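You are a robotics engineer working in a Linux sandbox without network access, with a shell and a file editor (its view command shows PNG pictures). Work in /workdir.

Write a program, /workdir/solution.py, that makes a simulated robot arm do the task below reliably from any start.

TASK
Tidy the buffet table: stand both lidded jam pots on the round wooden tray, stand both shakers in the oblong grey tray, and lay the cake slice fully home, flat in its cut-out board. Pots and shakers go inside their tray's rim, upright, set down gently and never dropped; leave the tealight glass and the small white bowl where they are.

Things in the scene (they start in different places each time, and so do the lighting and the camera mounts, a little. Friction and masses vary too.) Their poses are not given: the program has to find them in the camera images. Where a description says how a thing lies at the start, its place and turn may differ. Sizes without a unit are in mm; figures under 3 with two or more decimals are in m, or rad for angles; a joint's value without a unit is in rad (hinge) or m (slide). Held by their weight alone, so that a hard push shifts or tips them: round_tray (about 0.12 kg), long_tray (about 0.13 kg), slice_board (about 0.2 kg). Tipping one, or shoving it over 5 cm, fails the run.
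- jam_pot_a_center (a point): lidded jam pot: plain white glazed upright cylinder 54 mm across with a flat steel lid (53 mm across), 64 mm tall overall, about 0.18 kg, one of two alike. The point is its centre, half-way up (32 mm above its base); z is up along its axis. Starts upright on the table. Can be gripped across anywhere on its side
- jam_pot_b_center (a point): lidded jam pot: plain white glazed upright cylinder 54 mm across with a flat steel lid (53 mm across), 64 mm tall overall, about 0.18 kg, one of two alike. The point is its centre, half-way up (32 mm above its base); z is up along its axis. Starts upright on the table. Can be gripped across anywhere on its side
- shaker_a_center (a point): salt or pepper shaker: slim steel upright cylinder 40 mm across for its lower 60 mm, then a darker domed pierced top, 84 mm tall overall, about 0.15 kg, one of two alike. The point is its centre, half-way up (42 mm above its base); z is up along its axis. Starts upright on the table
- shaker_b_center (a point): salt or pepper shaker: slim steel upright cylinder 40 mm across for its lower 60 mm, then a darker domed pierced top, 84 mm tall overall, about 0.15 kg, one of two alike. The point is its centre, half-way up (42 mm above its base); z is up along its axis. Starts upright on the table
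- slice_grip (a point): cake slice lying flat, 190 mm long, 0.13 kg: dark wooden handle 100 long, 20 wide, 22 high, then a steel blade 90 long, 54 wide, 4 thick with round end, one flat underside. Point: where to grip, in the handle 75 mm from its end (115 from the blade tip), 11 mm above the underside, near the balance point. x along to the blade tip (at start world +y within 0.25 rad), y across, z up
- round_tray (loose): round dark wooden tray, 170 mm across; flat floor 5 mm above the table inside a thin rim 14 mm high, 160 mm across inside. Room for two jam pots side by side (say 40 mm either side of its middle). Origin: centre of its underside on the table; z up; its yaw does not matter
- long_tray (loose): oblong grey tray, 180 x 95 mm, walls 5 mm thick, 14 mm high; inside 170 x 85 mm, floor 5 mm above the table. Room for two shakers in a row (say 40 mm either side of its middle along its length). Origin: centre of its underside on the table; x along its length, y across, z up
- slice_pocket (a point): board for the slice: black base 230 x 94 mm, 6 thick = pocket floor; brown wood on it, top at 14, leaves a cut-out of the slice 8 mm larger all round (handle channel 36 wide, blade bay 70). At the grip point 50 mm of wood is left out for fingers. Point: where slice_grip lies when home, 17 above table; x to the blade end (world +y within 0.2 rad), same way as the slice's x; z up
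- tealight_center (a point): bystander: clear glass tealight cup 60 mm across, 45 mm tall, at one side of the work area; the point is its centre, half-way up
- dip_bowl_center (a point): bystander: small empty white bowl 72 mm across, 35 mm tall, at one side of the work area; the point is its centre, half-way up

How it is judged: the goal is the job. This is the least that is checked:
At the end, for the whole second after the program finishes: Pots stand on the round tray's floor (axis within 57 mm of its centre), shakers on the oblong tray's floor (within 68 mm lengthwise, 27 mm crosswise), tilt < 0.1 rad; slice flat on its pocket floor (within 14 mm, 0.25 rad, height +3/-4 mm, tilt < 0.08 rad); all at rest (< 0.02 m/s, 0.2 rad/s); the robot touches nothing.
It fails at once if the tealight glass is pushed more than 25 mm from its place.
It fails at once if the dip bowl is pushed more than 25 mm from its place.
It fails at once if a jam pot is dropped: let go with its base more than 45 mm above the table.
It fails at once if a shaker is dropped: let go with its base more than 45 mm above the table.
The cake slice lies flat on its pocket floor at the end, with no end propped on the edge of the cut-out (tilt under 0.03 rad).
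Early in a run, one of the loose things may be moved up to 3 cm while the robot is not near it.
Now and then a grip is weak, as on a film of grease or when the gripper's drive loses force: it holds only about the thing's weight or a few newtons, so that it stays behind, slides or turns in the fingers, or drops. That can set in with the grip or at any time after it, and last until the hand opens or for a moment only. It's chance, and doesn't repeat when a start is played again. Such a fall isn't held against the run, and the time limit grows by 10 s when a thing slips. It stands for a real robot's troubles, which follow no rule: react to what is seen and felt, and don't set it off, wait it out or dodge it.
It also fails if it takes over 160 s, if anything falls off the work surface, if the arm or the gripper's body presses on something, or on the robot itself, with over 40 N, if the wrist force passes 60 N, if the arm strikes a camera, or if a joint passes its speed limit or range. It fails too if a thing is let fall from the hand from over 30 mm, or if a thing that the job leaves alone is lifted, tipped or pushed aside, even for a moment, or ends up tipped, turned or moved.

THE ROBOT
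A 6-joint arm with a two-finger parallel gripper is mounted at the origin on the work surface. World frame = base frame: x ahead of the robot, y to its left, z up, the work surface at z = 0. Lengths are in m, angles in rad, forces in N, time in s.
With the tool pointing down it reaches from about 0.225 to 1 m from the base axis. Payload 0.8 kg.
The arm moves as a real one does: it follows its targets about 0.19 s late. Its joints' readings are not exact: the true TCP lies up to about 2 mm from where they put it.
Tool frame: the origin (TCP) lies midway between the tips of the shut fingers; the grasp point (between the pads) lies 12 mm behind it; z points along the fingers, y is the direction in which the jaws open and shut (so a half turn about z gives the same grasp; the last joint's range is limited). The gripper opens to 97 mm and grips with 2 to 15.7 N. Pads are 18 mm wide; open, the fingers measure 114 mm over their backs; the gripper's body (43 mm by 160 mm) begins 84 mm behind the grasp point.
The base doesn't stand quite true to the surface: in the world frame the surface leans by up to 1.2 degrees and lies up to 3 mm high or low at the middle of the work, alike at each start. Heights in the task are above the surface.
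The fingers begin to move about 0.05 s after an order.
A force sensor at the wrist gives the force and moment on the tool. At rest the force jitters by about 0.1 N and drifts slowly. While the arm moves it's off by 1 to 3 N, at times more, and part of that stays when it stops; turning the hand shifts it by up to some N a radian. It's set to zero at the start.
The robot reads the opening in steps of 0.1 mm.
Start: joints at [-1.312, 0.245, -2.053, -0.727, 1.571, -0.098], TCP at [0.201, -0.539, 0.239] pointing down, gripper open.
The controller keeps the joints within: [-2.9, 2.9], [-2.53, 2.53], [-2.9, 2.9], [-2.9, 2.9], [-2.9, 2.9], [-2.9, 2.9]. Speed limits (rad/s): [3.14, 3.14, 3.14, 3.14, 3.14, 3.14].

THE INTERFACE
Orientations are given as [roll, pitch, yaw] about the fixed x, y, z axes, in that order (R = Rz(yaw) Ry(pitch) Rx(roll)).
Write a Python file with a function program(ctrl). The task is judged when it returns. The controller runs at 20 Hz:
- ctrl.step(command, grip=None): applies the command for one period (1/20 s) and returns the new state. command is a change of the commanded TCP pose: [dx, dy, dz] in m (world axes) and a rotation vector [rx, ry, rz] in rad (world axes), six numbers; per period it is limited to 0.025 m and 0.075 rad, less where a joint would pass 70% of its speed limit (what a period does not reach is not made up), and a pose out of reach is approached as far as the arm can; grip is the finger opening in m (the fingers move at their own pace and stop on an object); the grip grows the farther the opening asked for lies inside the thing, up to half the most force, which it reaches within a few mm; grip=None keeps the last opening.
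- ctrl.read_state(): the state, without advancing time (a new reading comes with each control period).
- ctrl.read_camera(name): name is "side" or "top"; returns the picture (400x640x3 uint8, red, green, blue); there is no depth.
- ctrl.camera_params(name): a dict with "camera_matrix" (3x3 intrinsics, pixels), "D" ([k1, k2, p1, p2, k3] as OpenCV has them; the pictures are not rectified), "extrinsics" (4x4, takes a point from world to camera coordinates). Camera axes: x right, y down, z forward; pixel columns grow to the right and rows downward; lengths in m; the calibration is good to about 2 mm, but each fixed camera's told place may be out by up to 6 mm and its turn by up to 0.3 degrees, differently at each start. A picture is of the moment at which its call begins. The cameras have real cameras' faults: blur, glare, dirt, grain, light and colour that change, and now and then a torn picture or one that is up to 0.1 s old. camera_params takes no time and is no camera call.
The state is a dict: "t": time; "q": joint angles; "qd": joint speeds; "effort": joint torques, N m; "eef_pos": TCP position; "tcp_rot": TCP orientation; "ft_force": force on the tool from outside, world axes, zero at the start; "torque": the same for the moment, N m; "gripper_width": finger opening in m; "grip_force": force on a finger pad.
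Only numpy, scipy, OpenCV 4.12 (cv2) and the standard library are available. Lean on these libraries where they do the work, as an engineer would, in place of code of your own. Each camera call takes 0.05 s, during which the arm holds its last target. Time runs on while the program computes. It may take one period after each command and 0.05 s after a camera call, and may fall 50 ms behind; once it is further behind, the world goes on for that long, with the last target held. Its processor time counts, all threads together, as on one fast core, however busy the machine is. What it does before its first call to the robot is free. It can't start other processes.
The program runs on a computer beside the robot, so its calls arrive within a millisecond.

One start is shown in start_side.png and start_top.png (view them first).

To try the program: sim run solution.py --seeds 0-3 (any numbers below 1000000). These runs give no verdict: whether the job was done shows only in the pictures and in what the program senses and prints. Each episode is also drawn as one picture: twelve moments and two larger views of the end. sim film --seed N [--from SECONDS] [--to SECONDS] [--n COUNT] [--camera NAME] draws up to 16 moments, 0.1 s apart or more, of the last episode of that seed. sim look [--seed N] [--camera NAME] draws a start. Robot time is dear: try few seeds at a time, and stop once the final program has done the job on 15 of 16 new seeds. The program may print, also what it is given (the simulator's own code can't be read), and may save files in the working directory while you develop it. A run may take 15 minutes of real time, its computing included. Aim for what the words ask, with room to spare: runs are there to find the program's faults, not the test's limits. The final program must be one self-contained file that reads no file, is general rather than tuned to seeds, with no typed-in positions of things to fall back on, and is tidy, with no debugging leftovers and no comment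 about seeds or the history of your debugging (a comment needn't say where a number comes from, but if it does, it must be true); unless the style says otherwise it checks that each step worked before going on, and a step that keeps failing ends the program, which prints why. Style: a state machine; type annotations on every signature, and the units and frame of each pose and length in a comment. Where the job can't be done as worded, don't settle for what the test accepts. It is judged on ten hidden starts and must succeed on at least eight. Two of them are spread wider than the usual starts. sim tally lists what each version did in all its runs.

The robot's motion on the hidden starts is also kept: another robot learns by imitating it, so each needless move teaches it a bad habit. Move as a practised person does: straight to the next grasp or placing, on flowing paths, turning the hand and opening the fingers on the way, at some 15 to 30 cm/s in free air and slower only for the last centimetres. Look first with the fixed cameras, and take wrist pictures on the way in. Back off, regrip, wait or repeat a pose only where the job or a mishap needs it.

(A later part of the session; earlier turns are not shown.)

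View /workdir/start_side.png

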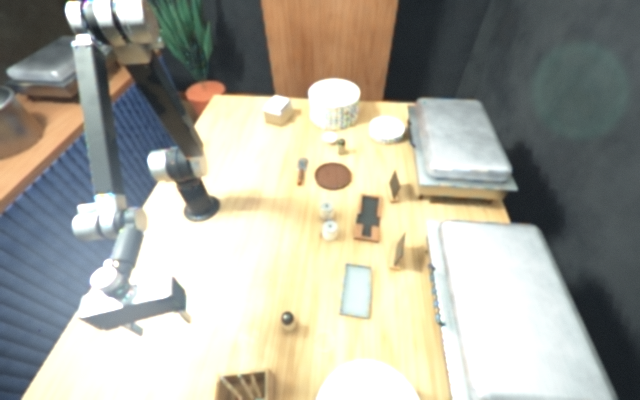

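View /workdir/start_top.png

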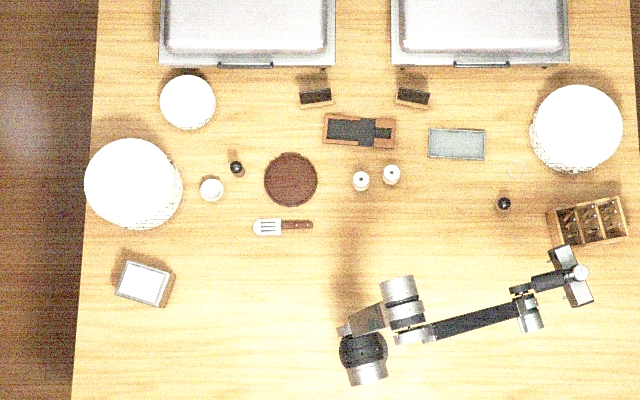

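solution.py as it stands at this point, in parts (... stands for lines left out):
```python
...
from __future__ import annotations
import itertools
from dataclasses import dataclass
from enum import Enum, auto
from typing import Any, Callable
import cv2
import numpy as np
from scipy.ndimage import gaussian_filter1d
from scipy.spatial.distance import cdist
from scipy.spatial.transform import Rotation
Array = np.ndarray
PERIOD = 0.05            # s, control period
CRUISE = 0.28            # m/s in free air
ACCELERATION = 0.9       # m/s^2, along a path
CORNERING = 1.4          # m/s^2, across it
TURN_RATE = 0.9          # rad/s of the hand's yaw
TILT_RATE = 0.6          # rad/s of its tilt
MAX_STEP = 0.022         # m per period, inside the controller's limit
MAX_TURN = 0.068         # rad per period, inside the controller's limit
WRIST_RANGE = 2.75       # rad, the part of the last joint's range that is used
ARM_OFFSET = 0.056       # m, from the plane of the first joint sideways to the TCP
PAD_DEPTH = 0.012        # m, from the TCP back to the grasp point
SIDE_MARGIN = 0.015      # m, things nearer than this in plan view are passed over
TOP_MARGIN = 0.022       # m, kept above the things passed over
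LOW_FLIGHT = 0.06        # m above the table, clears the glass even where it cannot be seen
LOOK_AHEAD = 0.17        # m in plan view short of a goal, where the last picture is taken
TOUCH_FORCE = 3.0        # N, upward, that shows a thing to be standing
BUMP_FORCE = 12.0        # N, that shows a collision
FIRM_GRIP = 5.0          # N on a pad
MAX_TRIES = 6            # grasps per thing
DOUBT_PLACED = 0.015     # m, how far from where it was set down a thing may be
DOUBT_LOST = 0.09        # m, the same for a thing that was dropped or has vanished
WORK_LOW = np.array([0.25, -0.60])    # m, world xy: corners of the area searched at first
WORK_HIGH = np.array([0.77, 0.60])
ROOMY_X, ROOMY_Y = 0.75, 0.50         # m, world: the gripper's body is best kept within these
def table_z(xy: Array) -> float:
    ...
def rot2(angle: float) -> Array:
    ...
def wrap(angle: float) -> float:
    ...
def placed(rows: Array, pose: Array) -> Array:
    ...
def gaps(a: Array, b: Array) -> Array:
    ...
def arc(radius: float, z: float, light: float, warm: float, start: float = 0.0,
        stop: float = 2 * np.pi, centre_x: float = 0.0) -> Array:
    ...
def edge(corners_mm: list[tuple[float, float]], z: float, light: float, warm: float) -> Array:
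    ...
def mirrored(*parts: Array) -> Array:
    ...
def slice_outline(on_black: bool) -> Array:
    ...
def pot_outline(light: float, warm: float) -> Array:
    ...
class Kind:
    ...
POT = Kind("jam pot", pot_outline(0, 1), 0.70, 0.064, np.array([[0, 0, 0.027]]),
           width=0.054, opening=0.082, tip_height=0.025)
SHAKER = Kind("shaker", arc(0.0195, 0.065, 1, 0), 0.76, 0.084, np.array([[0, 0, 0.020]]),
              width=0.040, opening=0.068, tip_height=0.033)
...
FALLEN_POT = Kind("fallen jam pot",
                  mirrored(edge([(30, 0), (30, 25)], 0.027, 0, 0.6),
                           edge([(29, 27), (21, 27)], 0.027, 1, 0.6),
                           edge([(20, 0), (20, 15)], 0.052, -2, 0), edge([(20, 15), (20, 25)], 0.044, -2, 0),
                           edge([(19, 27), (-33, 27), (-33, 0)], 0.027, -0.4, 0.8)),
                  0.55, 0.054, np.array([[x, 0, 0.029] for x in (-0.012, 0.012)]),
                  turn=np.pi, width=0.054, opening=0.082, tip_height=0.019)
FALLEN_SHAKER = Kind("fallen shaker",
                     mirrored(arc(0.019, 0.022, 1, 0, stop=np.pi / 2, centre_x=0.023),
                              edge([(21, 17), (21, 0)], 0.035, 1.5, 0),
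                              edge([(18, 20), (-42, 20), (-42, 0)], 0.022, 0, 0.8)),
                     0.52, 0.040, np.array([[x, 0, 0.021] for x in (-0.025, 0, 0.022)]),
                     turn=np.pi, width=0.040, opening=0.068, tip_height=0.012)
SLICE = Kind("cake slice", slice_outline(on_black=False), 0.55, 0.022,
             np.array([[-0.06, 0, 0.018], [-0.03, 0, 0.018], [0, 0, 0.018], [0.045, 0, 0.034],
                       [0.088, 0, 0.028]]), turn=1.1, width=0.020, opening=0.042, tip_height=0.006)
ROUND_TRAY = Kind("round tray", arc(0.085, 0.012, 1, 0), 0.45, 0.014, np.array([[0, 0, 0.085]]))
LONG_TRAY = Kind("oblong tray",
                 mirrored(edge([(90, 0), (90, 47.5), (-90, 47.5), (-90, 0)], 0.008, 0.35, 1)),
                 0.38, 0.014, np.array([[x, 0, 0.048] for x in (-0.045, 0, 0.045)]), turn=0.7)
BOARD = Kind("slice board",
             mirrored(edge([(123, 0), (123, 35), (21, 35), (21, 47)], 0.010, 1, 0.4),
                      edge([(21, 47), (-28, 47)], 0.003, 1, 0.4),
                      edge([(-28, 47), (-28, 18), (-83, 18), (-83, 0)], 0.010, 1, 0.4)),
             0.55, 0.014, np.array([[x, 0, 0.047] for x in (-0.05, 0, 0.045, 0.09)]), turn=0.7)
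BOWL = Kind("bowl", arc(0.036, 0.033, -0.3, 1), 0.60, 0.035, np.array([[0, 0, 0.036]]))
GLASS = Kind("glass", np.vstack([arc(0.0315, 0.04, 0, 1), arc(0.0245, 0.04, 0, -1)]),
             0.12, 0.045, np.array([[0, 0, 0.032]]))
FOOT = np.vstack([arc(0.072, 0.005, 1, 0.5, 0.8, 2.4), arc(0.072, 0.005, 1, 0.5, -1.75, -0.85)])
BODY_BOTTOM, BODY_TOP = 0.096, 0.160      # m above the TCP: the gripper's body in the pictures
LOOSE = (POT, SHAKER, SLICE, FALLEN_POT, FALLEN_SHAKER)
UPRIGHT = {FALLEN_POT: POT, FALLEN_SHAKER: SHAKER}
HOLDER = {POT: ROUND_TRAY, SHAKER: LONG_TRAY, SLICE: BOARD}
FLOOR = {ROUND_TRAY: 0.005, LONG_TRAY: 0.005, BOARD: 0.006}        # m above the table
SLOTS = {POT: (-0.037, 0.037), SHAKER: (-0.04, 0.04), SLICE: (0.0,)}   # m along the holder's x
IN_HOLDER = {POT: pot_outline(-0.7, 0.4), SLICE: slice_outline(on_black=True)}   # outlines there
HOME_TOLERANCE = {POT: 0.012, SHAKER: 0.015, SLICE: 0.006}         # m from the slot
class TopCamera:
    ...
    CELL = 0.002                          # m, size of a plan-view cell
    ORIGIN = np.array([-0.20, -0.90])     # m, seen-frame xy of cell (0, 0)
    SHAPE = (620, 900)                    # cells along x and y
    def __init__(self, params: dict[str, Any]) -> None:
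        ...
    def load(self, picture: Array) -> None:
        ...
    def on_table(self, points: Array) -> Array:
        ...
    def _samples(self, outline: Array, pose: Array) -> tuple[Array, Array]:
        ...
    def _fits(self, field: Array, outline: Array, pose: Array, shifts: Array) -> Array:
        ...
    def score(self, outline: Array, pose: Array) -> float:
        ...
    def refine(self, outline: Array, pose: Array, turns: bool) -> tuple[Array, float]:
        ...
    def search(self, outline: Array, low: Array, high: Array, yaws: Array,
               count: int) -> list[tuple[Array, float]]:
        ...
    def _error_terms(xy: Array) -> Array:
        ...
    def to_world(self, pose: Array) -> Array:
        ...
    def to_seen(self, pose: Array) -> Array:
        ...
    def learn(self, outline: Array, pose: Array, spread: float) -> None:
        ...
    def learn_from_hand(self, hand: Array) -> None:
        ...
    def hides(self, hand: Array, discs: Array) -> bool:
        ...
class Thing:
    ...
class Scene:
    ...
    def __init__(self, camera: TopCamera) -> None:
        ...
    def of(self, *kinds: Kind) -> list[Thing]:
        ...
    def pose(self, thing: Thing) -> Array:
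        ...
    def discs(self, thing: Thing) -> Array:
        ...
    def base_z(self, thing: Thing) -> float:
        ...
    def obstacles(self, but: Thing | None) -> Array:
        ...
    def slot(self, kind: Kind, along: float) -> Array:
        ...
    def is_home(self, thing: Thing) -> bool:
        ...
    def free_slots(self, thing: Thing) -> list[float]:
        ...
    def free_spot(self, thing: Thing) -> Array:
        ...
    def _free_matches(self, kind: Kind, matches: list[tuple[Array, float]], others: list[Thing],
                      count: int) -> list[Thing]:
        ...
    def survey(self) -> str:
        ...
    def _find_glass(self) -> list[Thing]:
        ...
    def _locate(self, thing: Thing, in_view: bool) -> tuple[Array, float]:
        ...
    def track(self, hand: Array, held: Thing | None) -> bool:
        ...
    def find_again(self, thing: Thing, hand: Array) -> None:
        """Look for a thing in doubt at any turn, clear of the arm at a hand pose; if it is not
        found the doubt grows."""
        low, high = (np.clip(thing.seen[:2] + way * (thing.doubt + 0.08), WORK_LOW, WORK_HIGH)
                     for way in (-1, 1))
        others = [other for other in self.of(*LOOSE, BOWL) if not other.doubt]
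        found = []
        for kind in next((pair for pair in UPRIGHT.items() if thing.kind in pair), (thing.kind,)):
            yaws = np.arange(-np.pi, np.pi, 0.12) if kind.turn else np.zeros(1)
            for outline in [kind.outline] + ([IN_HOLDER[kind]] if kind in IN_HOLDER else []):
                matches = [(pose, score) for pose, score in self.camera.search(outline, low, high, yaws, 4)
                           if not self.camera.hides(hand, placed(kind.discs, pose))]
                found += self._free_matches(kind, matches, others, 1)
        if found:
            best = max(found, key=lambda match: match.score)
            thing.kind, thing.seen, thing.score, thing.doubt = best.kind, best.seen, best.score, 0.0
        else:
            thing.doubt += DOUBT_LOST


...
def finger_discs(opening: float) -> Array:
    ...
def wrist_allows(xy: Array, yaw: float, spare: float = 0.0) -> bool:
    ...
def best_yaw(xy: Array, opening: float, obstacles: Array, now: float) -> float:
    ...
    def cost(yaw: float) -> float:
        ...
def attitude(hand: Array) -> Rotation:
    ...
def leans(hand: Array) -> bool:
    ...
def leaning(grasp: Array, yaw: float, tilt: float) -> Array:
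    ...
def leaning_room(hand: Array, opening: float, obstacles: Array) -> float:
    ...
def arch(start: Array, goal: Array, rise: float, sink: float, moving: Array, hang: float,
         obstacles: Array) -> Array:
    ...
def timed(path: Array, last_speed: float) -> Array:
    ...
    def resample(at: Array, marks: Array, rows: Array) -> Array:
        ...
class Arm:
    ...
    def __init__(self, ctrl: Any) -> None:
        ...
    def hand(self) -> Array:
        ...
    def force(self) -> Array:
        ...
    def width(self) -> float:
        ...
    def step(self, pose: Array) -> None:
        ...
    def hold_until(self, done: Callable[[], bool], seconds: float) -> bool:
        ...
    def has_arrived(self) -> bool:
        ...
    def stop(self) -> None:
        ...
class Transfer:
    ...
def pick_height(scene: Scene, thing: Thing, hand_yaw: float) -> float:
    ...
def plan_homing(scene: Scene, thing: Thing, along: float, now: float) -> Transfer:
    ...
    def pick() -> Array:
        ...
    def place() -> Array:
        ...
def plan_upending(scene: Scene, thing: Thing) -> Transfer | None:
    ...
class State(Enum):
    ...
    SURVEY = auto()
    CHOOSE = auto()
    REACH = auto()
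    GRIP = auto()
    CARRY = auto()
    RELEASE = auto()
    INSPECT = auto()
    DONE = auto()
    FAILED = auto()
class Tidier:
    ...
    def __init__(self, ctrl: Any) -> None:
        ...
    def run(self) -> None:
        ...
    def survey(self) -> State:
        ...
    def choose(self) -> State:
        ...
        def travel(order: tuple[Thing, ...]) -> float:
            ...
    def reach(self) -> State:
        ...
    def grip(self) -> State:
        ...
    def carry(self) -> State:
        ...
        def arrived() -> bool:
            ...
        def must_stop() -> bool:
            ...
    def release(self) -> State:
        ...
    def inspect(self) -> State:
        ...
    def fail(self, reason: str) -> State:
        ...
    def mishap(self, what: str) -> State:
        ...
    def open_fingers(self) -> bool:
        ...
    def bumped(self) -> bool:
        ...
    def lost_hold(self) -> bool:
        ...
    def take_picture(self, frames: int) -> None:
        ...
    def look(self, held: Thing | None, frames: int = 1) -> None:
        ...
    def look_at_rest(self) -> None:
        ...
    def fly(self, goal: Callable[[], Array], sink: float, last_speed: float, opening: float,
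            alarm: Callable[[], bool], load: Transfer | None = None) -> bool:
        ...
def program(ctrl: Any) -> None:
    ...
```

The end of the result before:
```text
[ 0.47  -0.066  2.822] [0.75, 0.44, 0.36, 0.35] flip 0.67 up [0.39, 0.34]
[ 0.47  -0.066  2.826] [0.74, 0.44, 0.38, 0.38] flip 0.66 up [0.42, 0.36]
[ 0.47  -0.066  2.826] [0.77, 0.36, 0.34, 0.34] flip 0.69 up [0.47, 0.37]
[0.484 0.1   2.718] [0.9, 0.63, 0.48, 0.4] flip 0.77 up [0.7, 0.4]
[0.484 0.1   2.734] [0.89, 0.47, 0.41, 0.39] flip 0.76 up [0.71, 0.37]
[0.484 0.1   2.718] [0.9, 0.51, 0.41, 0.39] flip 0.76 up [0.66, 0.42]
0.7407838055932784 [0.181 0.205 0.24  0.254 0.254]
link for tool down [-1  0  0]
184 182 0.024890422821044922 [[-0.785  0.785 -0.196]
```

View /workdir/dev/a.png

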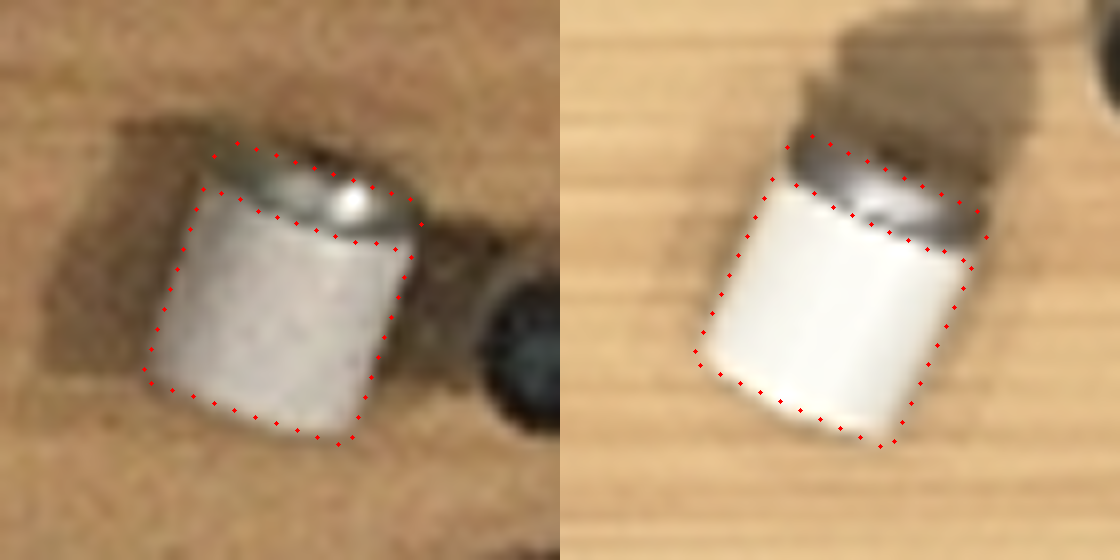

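```bash
cd /workdir; python3 - <<'E'
s=open('solution.py').read()
a=s.index("            yaws = np.arange(-np.pi, np.pi, 0.12)");b=s.index("                           if not self.camera.hides(hand, placed(kind.discs, pose))]")
s=s[:a]+'''            # Each quarter of the turns gives its own best, so that look-alike turns are told apart.
            quarters = np.split(np.linspace(-np.pi, np.pi, 52), 4) if kind.turn else [np.zeros(1)]
            outlines = [kind.outline] + ([IN_HOLDER[kind]] if kind in IN_HOLDER else [])
            for outline, yaws in itertools.product(outlines, quarters):
                matches = [(pose, score) for pose, score in self.camera.search(outline, low, high, yaws, 3)
'''+s[b:]
open('solution.py','w').write(s)
E
sim run dev/fault.py --seeds 13-15
```

```text
seed 13: ran (53.43 s, 2.43 s of it while the program computed)
  peaks (forces smoothed over 0.04 s; joint_speed as a share of its limit): {'wrist_N': 10.09, 'joint_speed': 0.43}
  printed:
    fault jam pot (22, 6, 0.001) 3.8
    5.4 s, jam pot: it slipped out of the fingers
      7.1 inspect CHOOSE fallen jam pot [ 0.5355  0.1702  0.1509 -1.2134 -0.    ] w 0.0821 F [ 0.1  0.4 -0.6] err [10.2  6.5 -1.4  4.1]
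    fault shaker (18, 6, 0.001) 9.7
    11.0 s, shaker: it slipped out of the fingers
     12.3 inspect CHOOSE shaker [ 0.3824  0.3264  0.151  -1.4162 -0.0001] w 0.0680 F [0.  0.5 0.1] err [10.2  6.5 -1.4  4.1]
     13.7 inspect CHOOSE fallen shaker [ 0.2908  0.4025  0.1508 -1.4158  0.    ] w 0.0680 F [ 0.4  0.4 -0.2] err [10.2  6.5 -1.4  4.1]
      upend [ 0.465 -0.075  0.02  -0.297 -0.611] [ 0.411 -0.077  0.024 -0.3    0.96 ]
    fault fallen jam pot None 18.3
     23.2 carry RELEASE jam pot [ 0.4109 -0.0777  0.0229 -0.2996  0.9598] w 0.0533 F [ 2.5 -1.7  9.8] err [10.2  6.5 -1.4  4.1]
     26.2 inspect CHOOSE jam pot [ 0.3229 -0.2028  0.1597 -0.3012 -0.0003] w 0.0821 F [ 0.4 -0.7 -0.5] err [10.2  6.5 -1.4  4.1]
    fault shaker (26, 6, 0.001) 28.5
    29.0 s, shaker: it slipped out of the fingers
     30.4 inspect CHOOSE shaker [ 0.2929 -0.4063  0.1504 -0.2982  0.0008] w 0.0680 F [ 0.6 -0.7 -0.2] err [10.3  6.4 -1.6  4.5]
    fault shaker None 33.0
    fault jam pot None 40.4
    fault jam pot (22, 6, 0.001) 45.9
    47.5 s, jam pot: it slipped out of the fingers
     48.7 inspect CHOOSE jam pot [ 0.5523 -0.0798  0.1507 -0.8252  0.0009] w 0.0821 F [ 0.7 -0.6 -0.4] err [10.4  7.  -1.8  6.3]
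     50.2 inspect CHOOSE jam pot [ 0.5187 -0.2118  0.1515 -0.8257 -0.0012] w 0.0821 F [ 0.3 -0.1 -0.3] err [10.4  7.  -1.8  6.3]
     51.6 inspect CHOOSE jam pot [ 0.4517 -0.3276  0.1492 -0.8257  0.0027] w 0.0821 F [-0.2  0.  -0.2] err [10.4  7.  -1.8  6.3]
     51.6 inspect FAILED jam pot [ 0.4517 -0.3276  0.1492 -0.8257  0.0027] w 0.0821 F [-0.2  0.  -0.2] err [10.4  7.  -1.8  6.3]
    Stopped: the jam pot cannot be found again.
    [('cak', 0, [-179.0, 492.0, 256.0]), ('jam', 3, [3.0, -1.0]), ('jam', 1, [-85.0, 98.0]), ('sha', 2, [1.0, 2.0])] pics 53
    /workdir/data/run_1799215390632.pkl
seed 14: ran (91.96 s, 2.16 s of it while the program computed)
  peaks (forces smoothed over 0.04 s; joint_speed as a share of its limit): {'wrist_N': 8.31, 'joint_speed': 0.37}
  printed:
    fault shaker (22, 6, 0.001) 3.7
    5.3 s, shaker: it slipped out of the fingers
      7.1 inspect CHOOSE shaker [ 0.397  -0.4008  0.1522 -1.2128 -0.0009] w 0.0680 F [-0.4 -0.1 -0.3] err [1.2 4.2 0.3 4.3]
      8.4 inspect CHOOSE fallen shaker [ 0.2935 -0.4098  0.151  -1.2152 -0.0001] w 0.0680 F [-0.3  0.  -0. ] err [1.2 4.2 0.3 4.3]
      upend [ 0.487 -0.116  0.012  0.351  0.262] [ 0.401 -0.128  0.039  1.5   -1.309]
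    fault fallen shaker None 12.9
     18.0 carry RELEASE shaker [ 0.4007 -0.1288  0.0372  1.498  -1.3099] w 0.0398 F [-2.4 -0.8  8.3] err [1.2 4.2 0.3 4.3]
     21.6 inspect CHOOSE shaker [ 0.321  -0.0034  0.1563  1.4956 -0.0014] w 0.0680 F [ 0.  -0.  -0.6] err [1.2 4.2 0.3 4.3]
    fault shaker None 23.7
    fault jam pot (18, 6, 0.001) 29.2
    30.6 s, jam pot: it slipped out of the fingers
     31.9 inspect CHOOSE fallen jam pot [0.4091 0.295  0.1508 1.4993 0.0004] w 0.0821 F [-0.4  0.8 -0.6] err [1.  5.1 1.3 6. ]
      upend [ 0.484  0.09   0.018 -0.403 -0.436] [ 0.49   0.063  0.025 -0.3    1.134]
    fault fallen jam pot None 36.5
     41.1 carry RELEASE jam pot [ 0.49    0.0627  0.0259 -0.3007  1.1341] w 0.0532 F [ 1.7 -0.2  7.8] err [1.  5.1 1.3 6. ]
     44.5 inspect CHOOSE jam pot [ 0.4355 -0.0701  0.1576 -0.3004 -0.0031] w 0.0821 F [ 0.5 -0.1 -0.5] err [1.  5.1 1.3 6. ]
    fault jam pot None 46.5
    fault jam pot (26, 6, 0.001) 51.8
    53.5 s, jam pot: it slipped out of the fingers
     55.3 inspect CHOOSE fallen jam pot [ 0.5617  0.0503  0.1512 -0.9018 -0.0005] w 0.0821 F [-0.4 -0.4 -0.8] err [1.1 4.9 1.3 5.7]
    fault shaker (22, 6, 0.001) 57.8
    59.4 s, shaker: it slipped out of the fingers
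     60.6 inspect CHOOSE fallen shaker [ 0.397  -0.2009  0.1509 -0.9003  0.0003] w 0.0680 F [-0.3 -0.  -0.2] err [1.  4.8 1.4 5.6]
      upend [ 0.515 -0.035  0.015  1.839 -0.785] [ 0.502 -0.048  0.033  1.8    0.785]
    fault fallen shaker None 66.3
     73.9 inspect CHOOSE shaker [ 0.4631 -0.1949  0.1582  1.8012  0.0038] w 0.0680 F [ 0.2 -0.3 -0.7] err [1.  4.8 1.4 5.6]
    fault shaker None 76.0
    fault cake slice (20, 6, 0.001) 81.7
    83.1 s, cake slice: it slipped out of the fingers
     84.8 inspect CHOOSE cake slice [0.4891 0.113  0.1508 1.5014 0.0007] w 0.0420 F [0.3 0.1 0. ] err [1.  4.8 1.2 5.7]
    fault cake slice None 88.0
    Stopped: there is no room to move the fallen jam pot.
    [('cak', 2, [1.0, -1.0, 0.0]), ('jam', 3, [-1.0, 2.0]), ('sha', 3, [-0.0, 0.0]), ('sha', 3, [0.0, -1.0])] pics 64
    /workdir/data/run_1799215402543.pkl
seed 15: ran (71.99 s, 2.19 s of it while the program computed)
  peaks (forces smoothed over 0.04 s; joint_speed as a share of its limit): {'wrist_N': 14.5, 'joint_speed': 0.34}
  printed:
    fault jam pot (22, 6, 0.001) 3.8
    5.3 s, jam pot: it slipped out of the fingers
      6.6 inspect CHOOSE fallen jam pot [ 0.6059  0.1392  0.1513 -1.2127 -0.0002] w 0.0821 F [-0.2 -0.1  0.1] err [-3.1  1.   0.1  5.2]
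      upend [ 0.511 -0.131  0.021  0.103 -0.611] [ 0.431 -0.177  0.025 -0.3    0.96 ]
    fault fallen jam pot None 11.1
     15.9 carry RELEASE jam pot [ 0.4312 -0.1778  0.024  -0.3011  0.9588] w 0.0533 F [2.2 0.2 7.3] err [-3.1  1.   0.1  5.2]
     19.0 inspect CHOOSE jam pot [ 0.3316 -0.2916  0.1571 -0.3022 -0.0014] w 0.0821 F [-0.8 -0.5  0. ] err [-3.1  1.   0.1  5.2]
    fault shaker (18, 6, 0.001) 22.2
    22.8 s, shaker: it slipped out of the fingers
     24.1 inspect CHOOSE shaker [ 0.3754 -0.0549  0.1491 -0.2973  0.0046] w 0.0680 F [-0.5 -0.2  0.1] err [-3.   1.2 -0.   5.8]
    fault shaker None 26.8
    fault shaker (26, 6, 0.001) 33.1
     34.8 carry RELEASE shaker [ 0.6161 -0.2201  0.0475 -0.2948 -0.0075] w 0.0398 F [-4.3  2.  15.2] err [-2.7  1.3 -0.1  6.5]
    fault jam pot (22, 6, 0.001) 38.7
    40.3 s, jam pot: it slipped out of the fingers
     41.6 inspect CHOOSE fallen jam pot [ 0.605  -0.1413  0.1524 -0.2966 -0.0035] w 0.0821 F [-0.9  0.3  0.2] err [-2.7  1.4  0.   6.7]
      upend [ 0.643  0.087  0.019 -1.09   0.436] [ 0.418 -0.031  0.026 -1.8   -1.134]
    45.2 s, fallen jam pot: the fingers closed to 62 mm
     47.6 inspect CHOOSE fallen jam pot [ 0.6033 -0.1465  0.1565 -1.0898 -0.0008] w 0.0821 F [ 0.1 -0.2 -0.1] err [-2.7  1.4  0.   6.7]
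      upend [ 0.644  0.087  0.019 -1.09   0.436] [ 0.418 -0.031  0.026 -1.8   -1.134]
    50.9 s, fallen jam pot: the fingers closed to 62 mm
     53.2 inspect CHOOSE fallen jam pot [ 0.6033 -0.1465  0.1566 -1.0898 -0.0009] w 0.0821 F [-0.4 -0.4 -0.1] err [-2.7  1.4  0.   6.7]
      upend [ 0.645  0.088  0.019 -1.094  0.436] [ 0.418 -0.031  0.026 -1.8   -1.134]
    56.5 s, fallen jam pot: the fingers closed to 62 mm
     58.9 inspect CHOOSE fallen jam pot [ 0.6033 -0.1465  0.1567 -1.0938 -0.0009] w 0.0821 F [ 0.1 -0.3 -0.3] err [-2.7  1.4  0.   6.7]
      upend [ 0.645  0.088  0.019 -1.004  0.436] [ 0.418 -0.031  0.026 -1.8   -1.134]
    62.1 s, fallen jam pot: the fingers closed to 63 mm
     64.5 inspect CHOOSE fallen jam pot [ 0.6032 -0.1467  0.1569 -1.0037 -0.0014] w 0.0821 F [ 0.1 -0.  -0.1] err [-2.7  1.4  0.   6.7]
      upend [ 0.645  0.088  0.019 -1.004  0.436] [ 0.418 -0.031  0.026 -1.8   -1.134]
    67.8 s, fallen jam pot: the fingers closed to 63 mm
     70.2 inspect CHOOSE fallen jam pot [ 0.6032 -0.1467  0.1569 -1.0037 -0.0013] w 0.0821 F [-0.1  0.4 -0.3] err [-2.7  1.4  0.   6.7]
    Stopped: the fallen jam pot is still not home after 6 tries.
    [('cak', 0, [-80.0, -204.0, 820.0]), ('jam', 2, [-257.0, -129.0]), ('sha', 1, [-3.0, 8.0]), ('sha', 2, [0.0, 5.0])] pics 52
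    /workdir/data/run_1799215397621.pkl
seed 13 drawn, picture: /workdir/pics/film_24_13.png
seed 14 drawn, picture: /workdir/pics/film_24_14.png
seed 15 drawn, picture: /workdir/pics/film_24_15.png
3 run
```

```bash
cd /workdir; cat > dev/v5.py <<'E'
import sys;sys.path.insert(0,'.')
from solution import *
import pickle
K={k.name:k for k in (*LOOSE,*FLOOR,BOWL,GLASS)};r=[]
for a in sys.argv[1:]:
    f,t=a.split('@');t=float(t);d=pickle.load(open(f'data/run_{f}.pkl','rb'));C=TopCamera(d['top_p'])
    e=[e for e in d['ev'] if e['n']=='inspect' and e['t']<=t+.1][-1];p=[p for _,s,p in d['pics'] if s['t']<=e['t']][-1];b=e['things'][e['i']][1]
    im=cv2.resize(cv2.remap(p,*C.maps,2),None,fx=3,fy=3,interpolation=2);im=(255*(im/255)**.7).astype(np.uint8)
    for n,po,sc,cf in e['things']:
        for q in C._samples(K[n].outline,po)[0]*3+1: cv2.circle(im,(int(q[1]),int(q[0])),1,(0,255,0) if cf else (255,0,0),-1)
    c=((C.on_table(np.array([*b[:2],.01]))-C.ORIGIN)/C.CELL).astype(int)*3;im=im[c[0]-320:c[0]+320,c[1]-320:c[1]+320][::-1,::-1].copy()
    cv2.putText(im,'%s %.1f %s %.2f'%(f[-4:],e['t'],e['things'][e['i']][0],e['things'][e['i']][2]),(0,20),0,.7,(255,0,0));r.append(im)
while len(r)%3:r.append(r[0]*0)
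cv2.imwrite('dev/a.png',np.vstack([np.hstack(r[i*3:i*3+3]) for i in range(len(r)//3)])[...,::-1])
E
python3 dev/v5.py 1799215390632@12.3 1799215390632@50.2 1799215402543@7.1 1799215402543@55.3 1799215397621@41.6 1799215397621@53.2
```

View /workdir/dev/a.png

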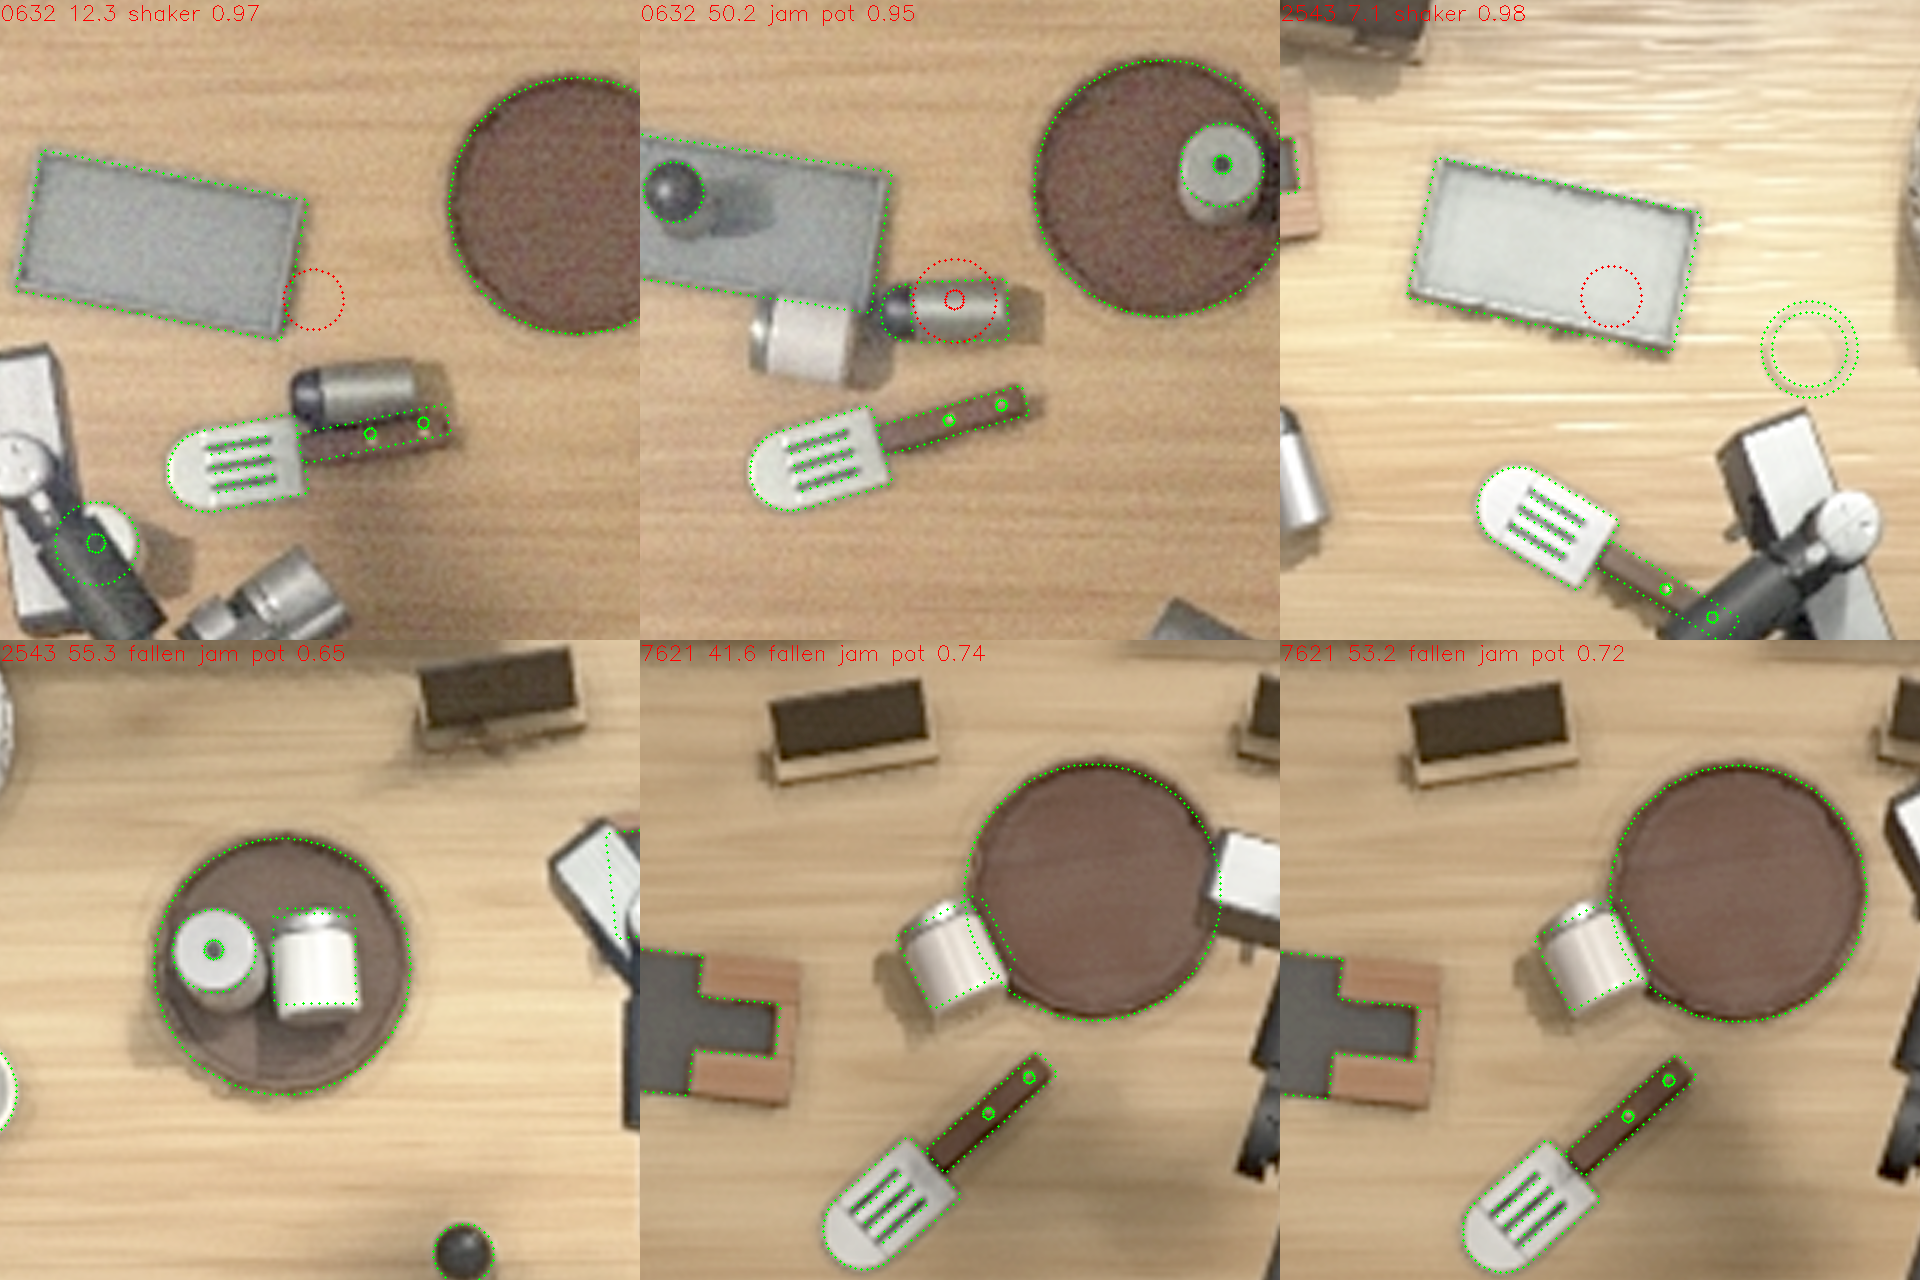

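```bash
cd /workdir; cat > dev/t13.py <<'E'
import sys;sys.path.insert(0,'.')
from solution import *
import pickle
np.set_printoptions(precision=2,suppress=True,linewidth=200)
D=[]
for f,t,xy,yaw in[('222757',8.9,(.47,-.066),2.82),('243893',33.6,(.484,.1),2.72),('390632',50.2,None,1.5),('402543',55.3,None,.05),('397621',41.6,None,.5),('397621',6.6,None,None),('402543',31.9,None,None)]:
    d=pickle.load(open(f'data/run_1799215{f}.pkl','rb'));C=TopCamera(d['top_p'])
    e=[e for e in d['ev'] if e['n']=='inspect' and e['t']<=t+.1][-1];C.load(np.median([p for _,s,p in d['pics'] if s['t']<=e['t']][-3:],0));b=e['things'][e['i']][1]
    if f=='390632': xy=b[:2]+[-.02,.1]
    D.append((C,np.array(b[:2] if xy is None else xy),b[2] if yaw is None else yaw))
def mk(be,bw,lb,ew,el,sl,ex=30):
    return mirrored(edge([(ex, 0), (ex, 24)], 0.035, el, ew),edge([(29, 26), (21, 26)], 0.027, sl, 0.3),
       edge([(20, 0), (20, 15)], 0.052, lb, 0), edge([(20, 15), (20, 25)], 0.044, lb, 0),edge([(19, 27), (-33, 27), (-33, 0)], 0.027, be, bw))
res=[]
for p in itertools.product((-.4,-.8),(.4,.8),(-1,-2),(.6,1.2,2),(0,-.6),(0,1),(30,33)):
    o=mk(*p);m=[];tr=[]
    for C,xy,yaw in D:
        s=[C.search(o,xy-.02,xy+.02,yaw+k*np.pi/2+np.array([-.1,0,.1]),1)[0][1] for k in range(4)];m.append(s[0]-max(s[1:]));tr.append(s[0])
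    res.append((min(m)+.3*np.mean(m),p,np.array(m),np.array(tr)))
for r in sorted(res,key=lambda r:-r[0])[:8]: print(r[1:])
E
python3 dev/t13.py
```

```text
((-0.8, 0.8, -1, 2, 0, 0, 33), array([0.15, 0.21, 0.19, 0.08, 0.09, 0.1 , 0.22]), array([0.83, 0.87, 0.54, 0.66, 0.74, 0.8 , 0.87]))
((-0.8, 0.8, -1, 2, 0, 1, 33), array([0.15, 0.21, 0.21, 0.09, 0.08, 0.11, 0.23]), array([0.79, 0.87, 0.54, 0.63, 0.72, 0.79, 0.87]))
((-0.8, 0.8, -1, 1.2, 0, 0, 33), array([0.15, 0.2 , 0.11, 0.09, 0.08, 0.11, 0.21]), array([0.82, 0.87, 0.5 , 0.67, 0.72, 0.79, 0.87]))
((-0.8, 0.8, -1, 2, 0, 1, 30), array([0.1 , 0.18, 0.13, 0.11, 0.09, 0.08, 0.18]), array([0.79, 0.87, 0.54, 0.66, 0.73, 0.78, 0.87]))
((-0.8, 0.8, -1, 1.2, -0.6, 1, 30), array([0.11, 0.21, 0.1 , 0.08, 0.08, 0.1 , 0.21]), array([0.76, 0.85, 0.45, 0.65, 0.66, 0.76, 0.85]))
((-0.8, 0.8, -1, 2, -0.6, 1, 30), array([0.1 , 0.21, 0.19, 0.08, 0.08, 0.09, 0.19]), array([0.76, 0.85, 0.49, 0.65, 0.68, 0.77, 0.85]))
((-0.8, 0.4, -1, 2, -0.6, 1, 30), array([0.11, 0.21, 0.15, 0.12, 0.07, 0.1 , 0.21]), array([0.76, 0.83, 0.56, 0.69, 0.66, 0.75, 0.83]))
((-0.8, 0.8, -1, 1.2, 0, 1, 33), array([0.12, 0.21, 0.14, 0.1 , 0.07, 0.12, 0.22]), array([0.78, 0.87, 0.51, 0.64, 0.7 , 0.78, 0.87]))
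```

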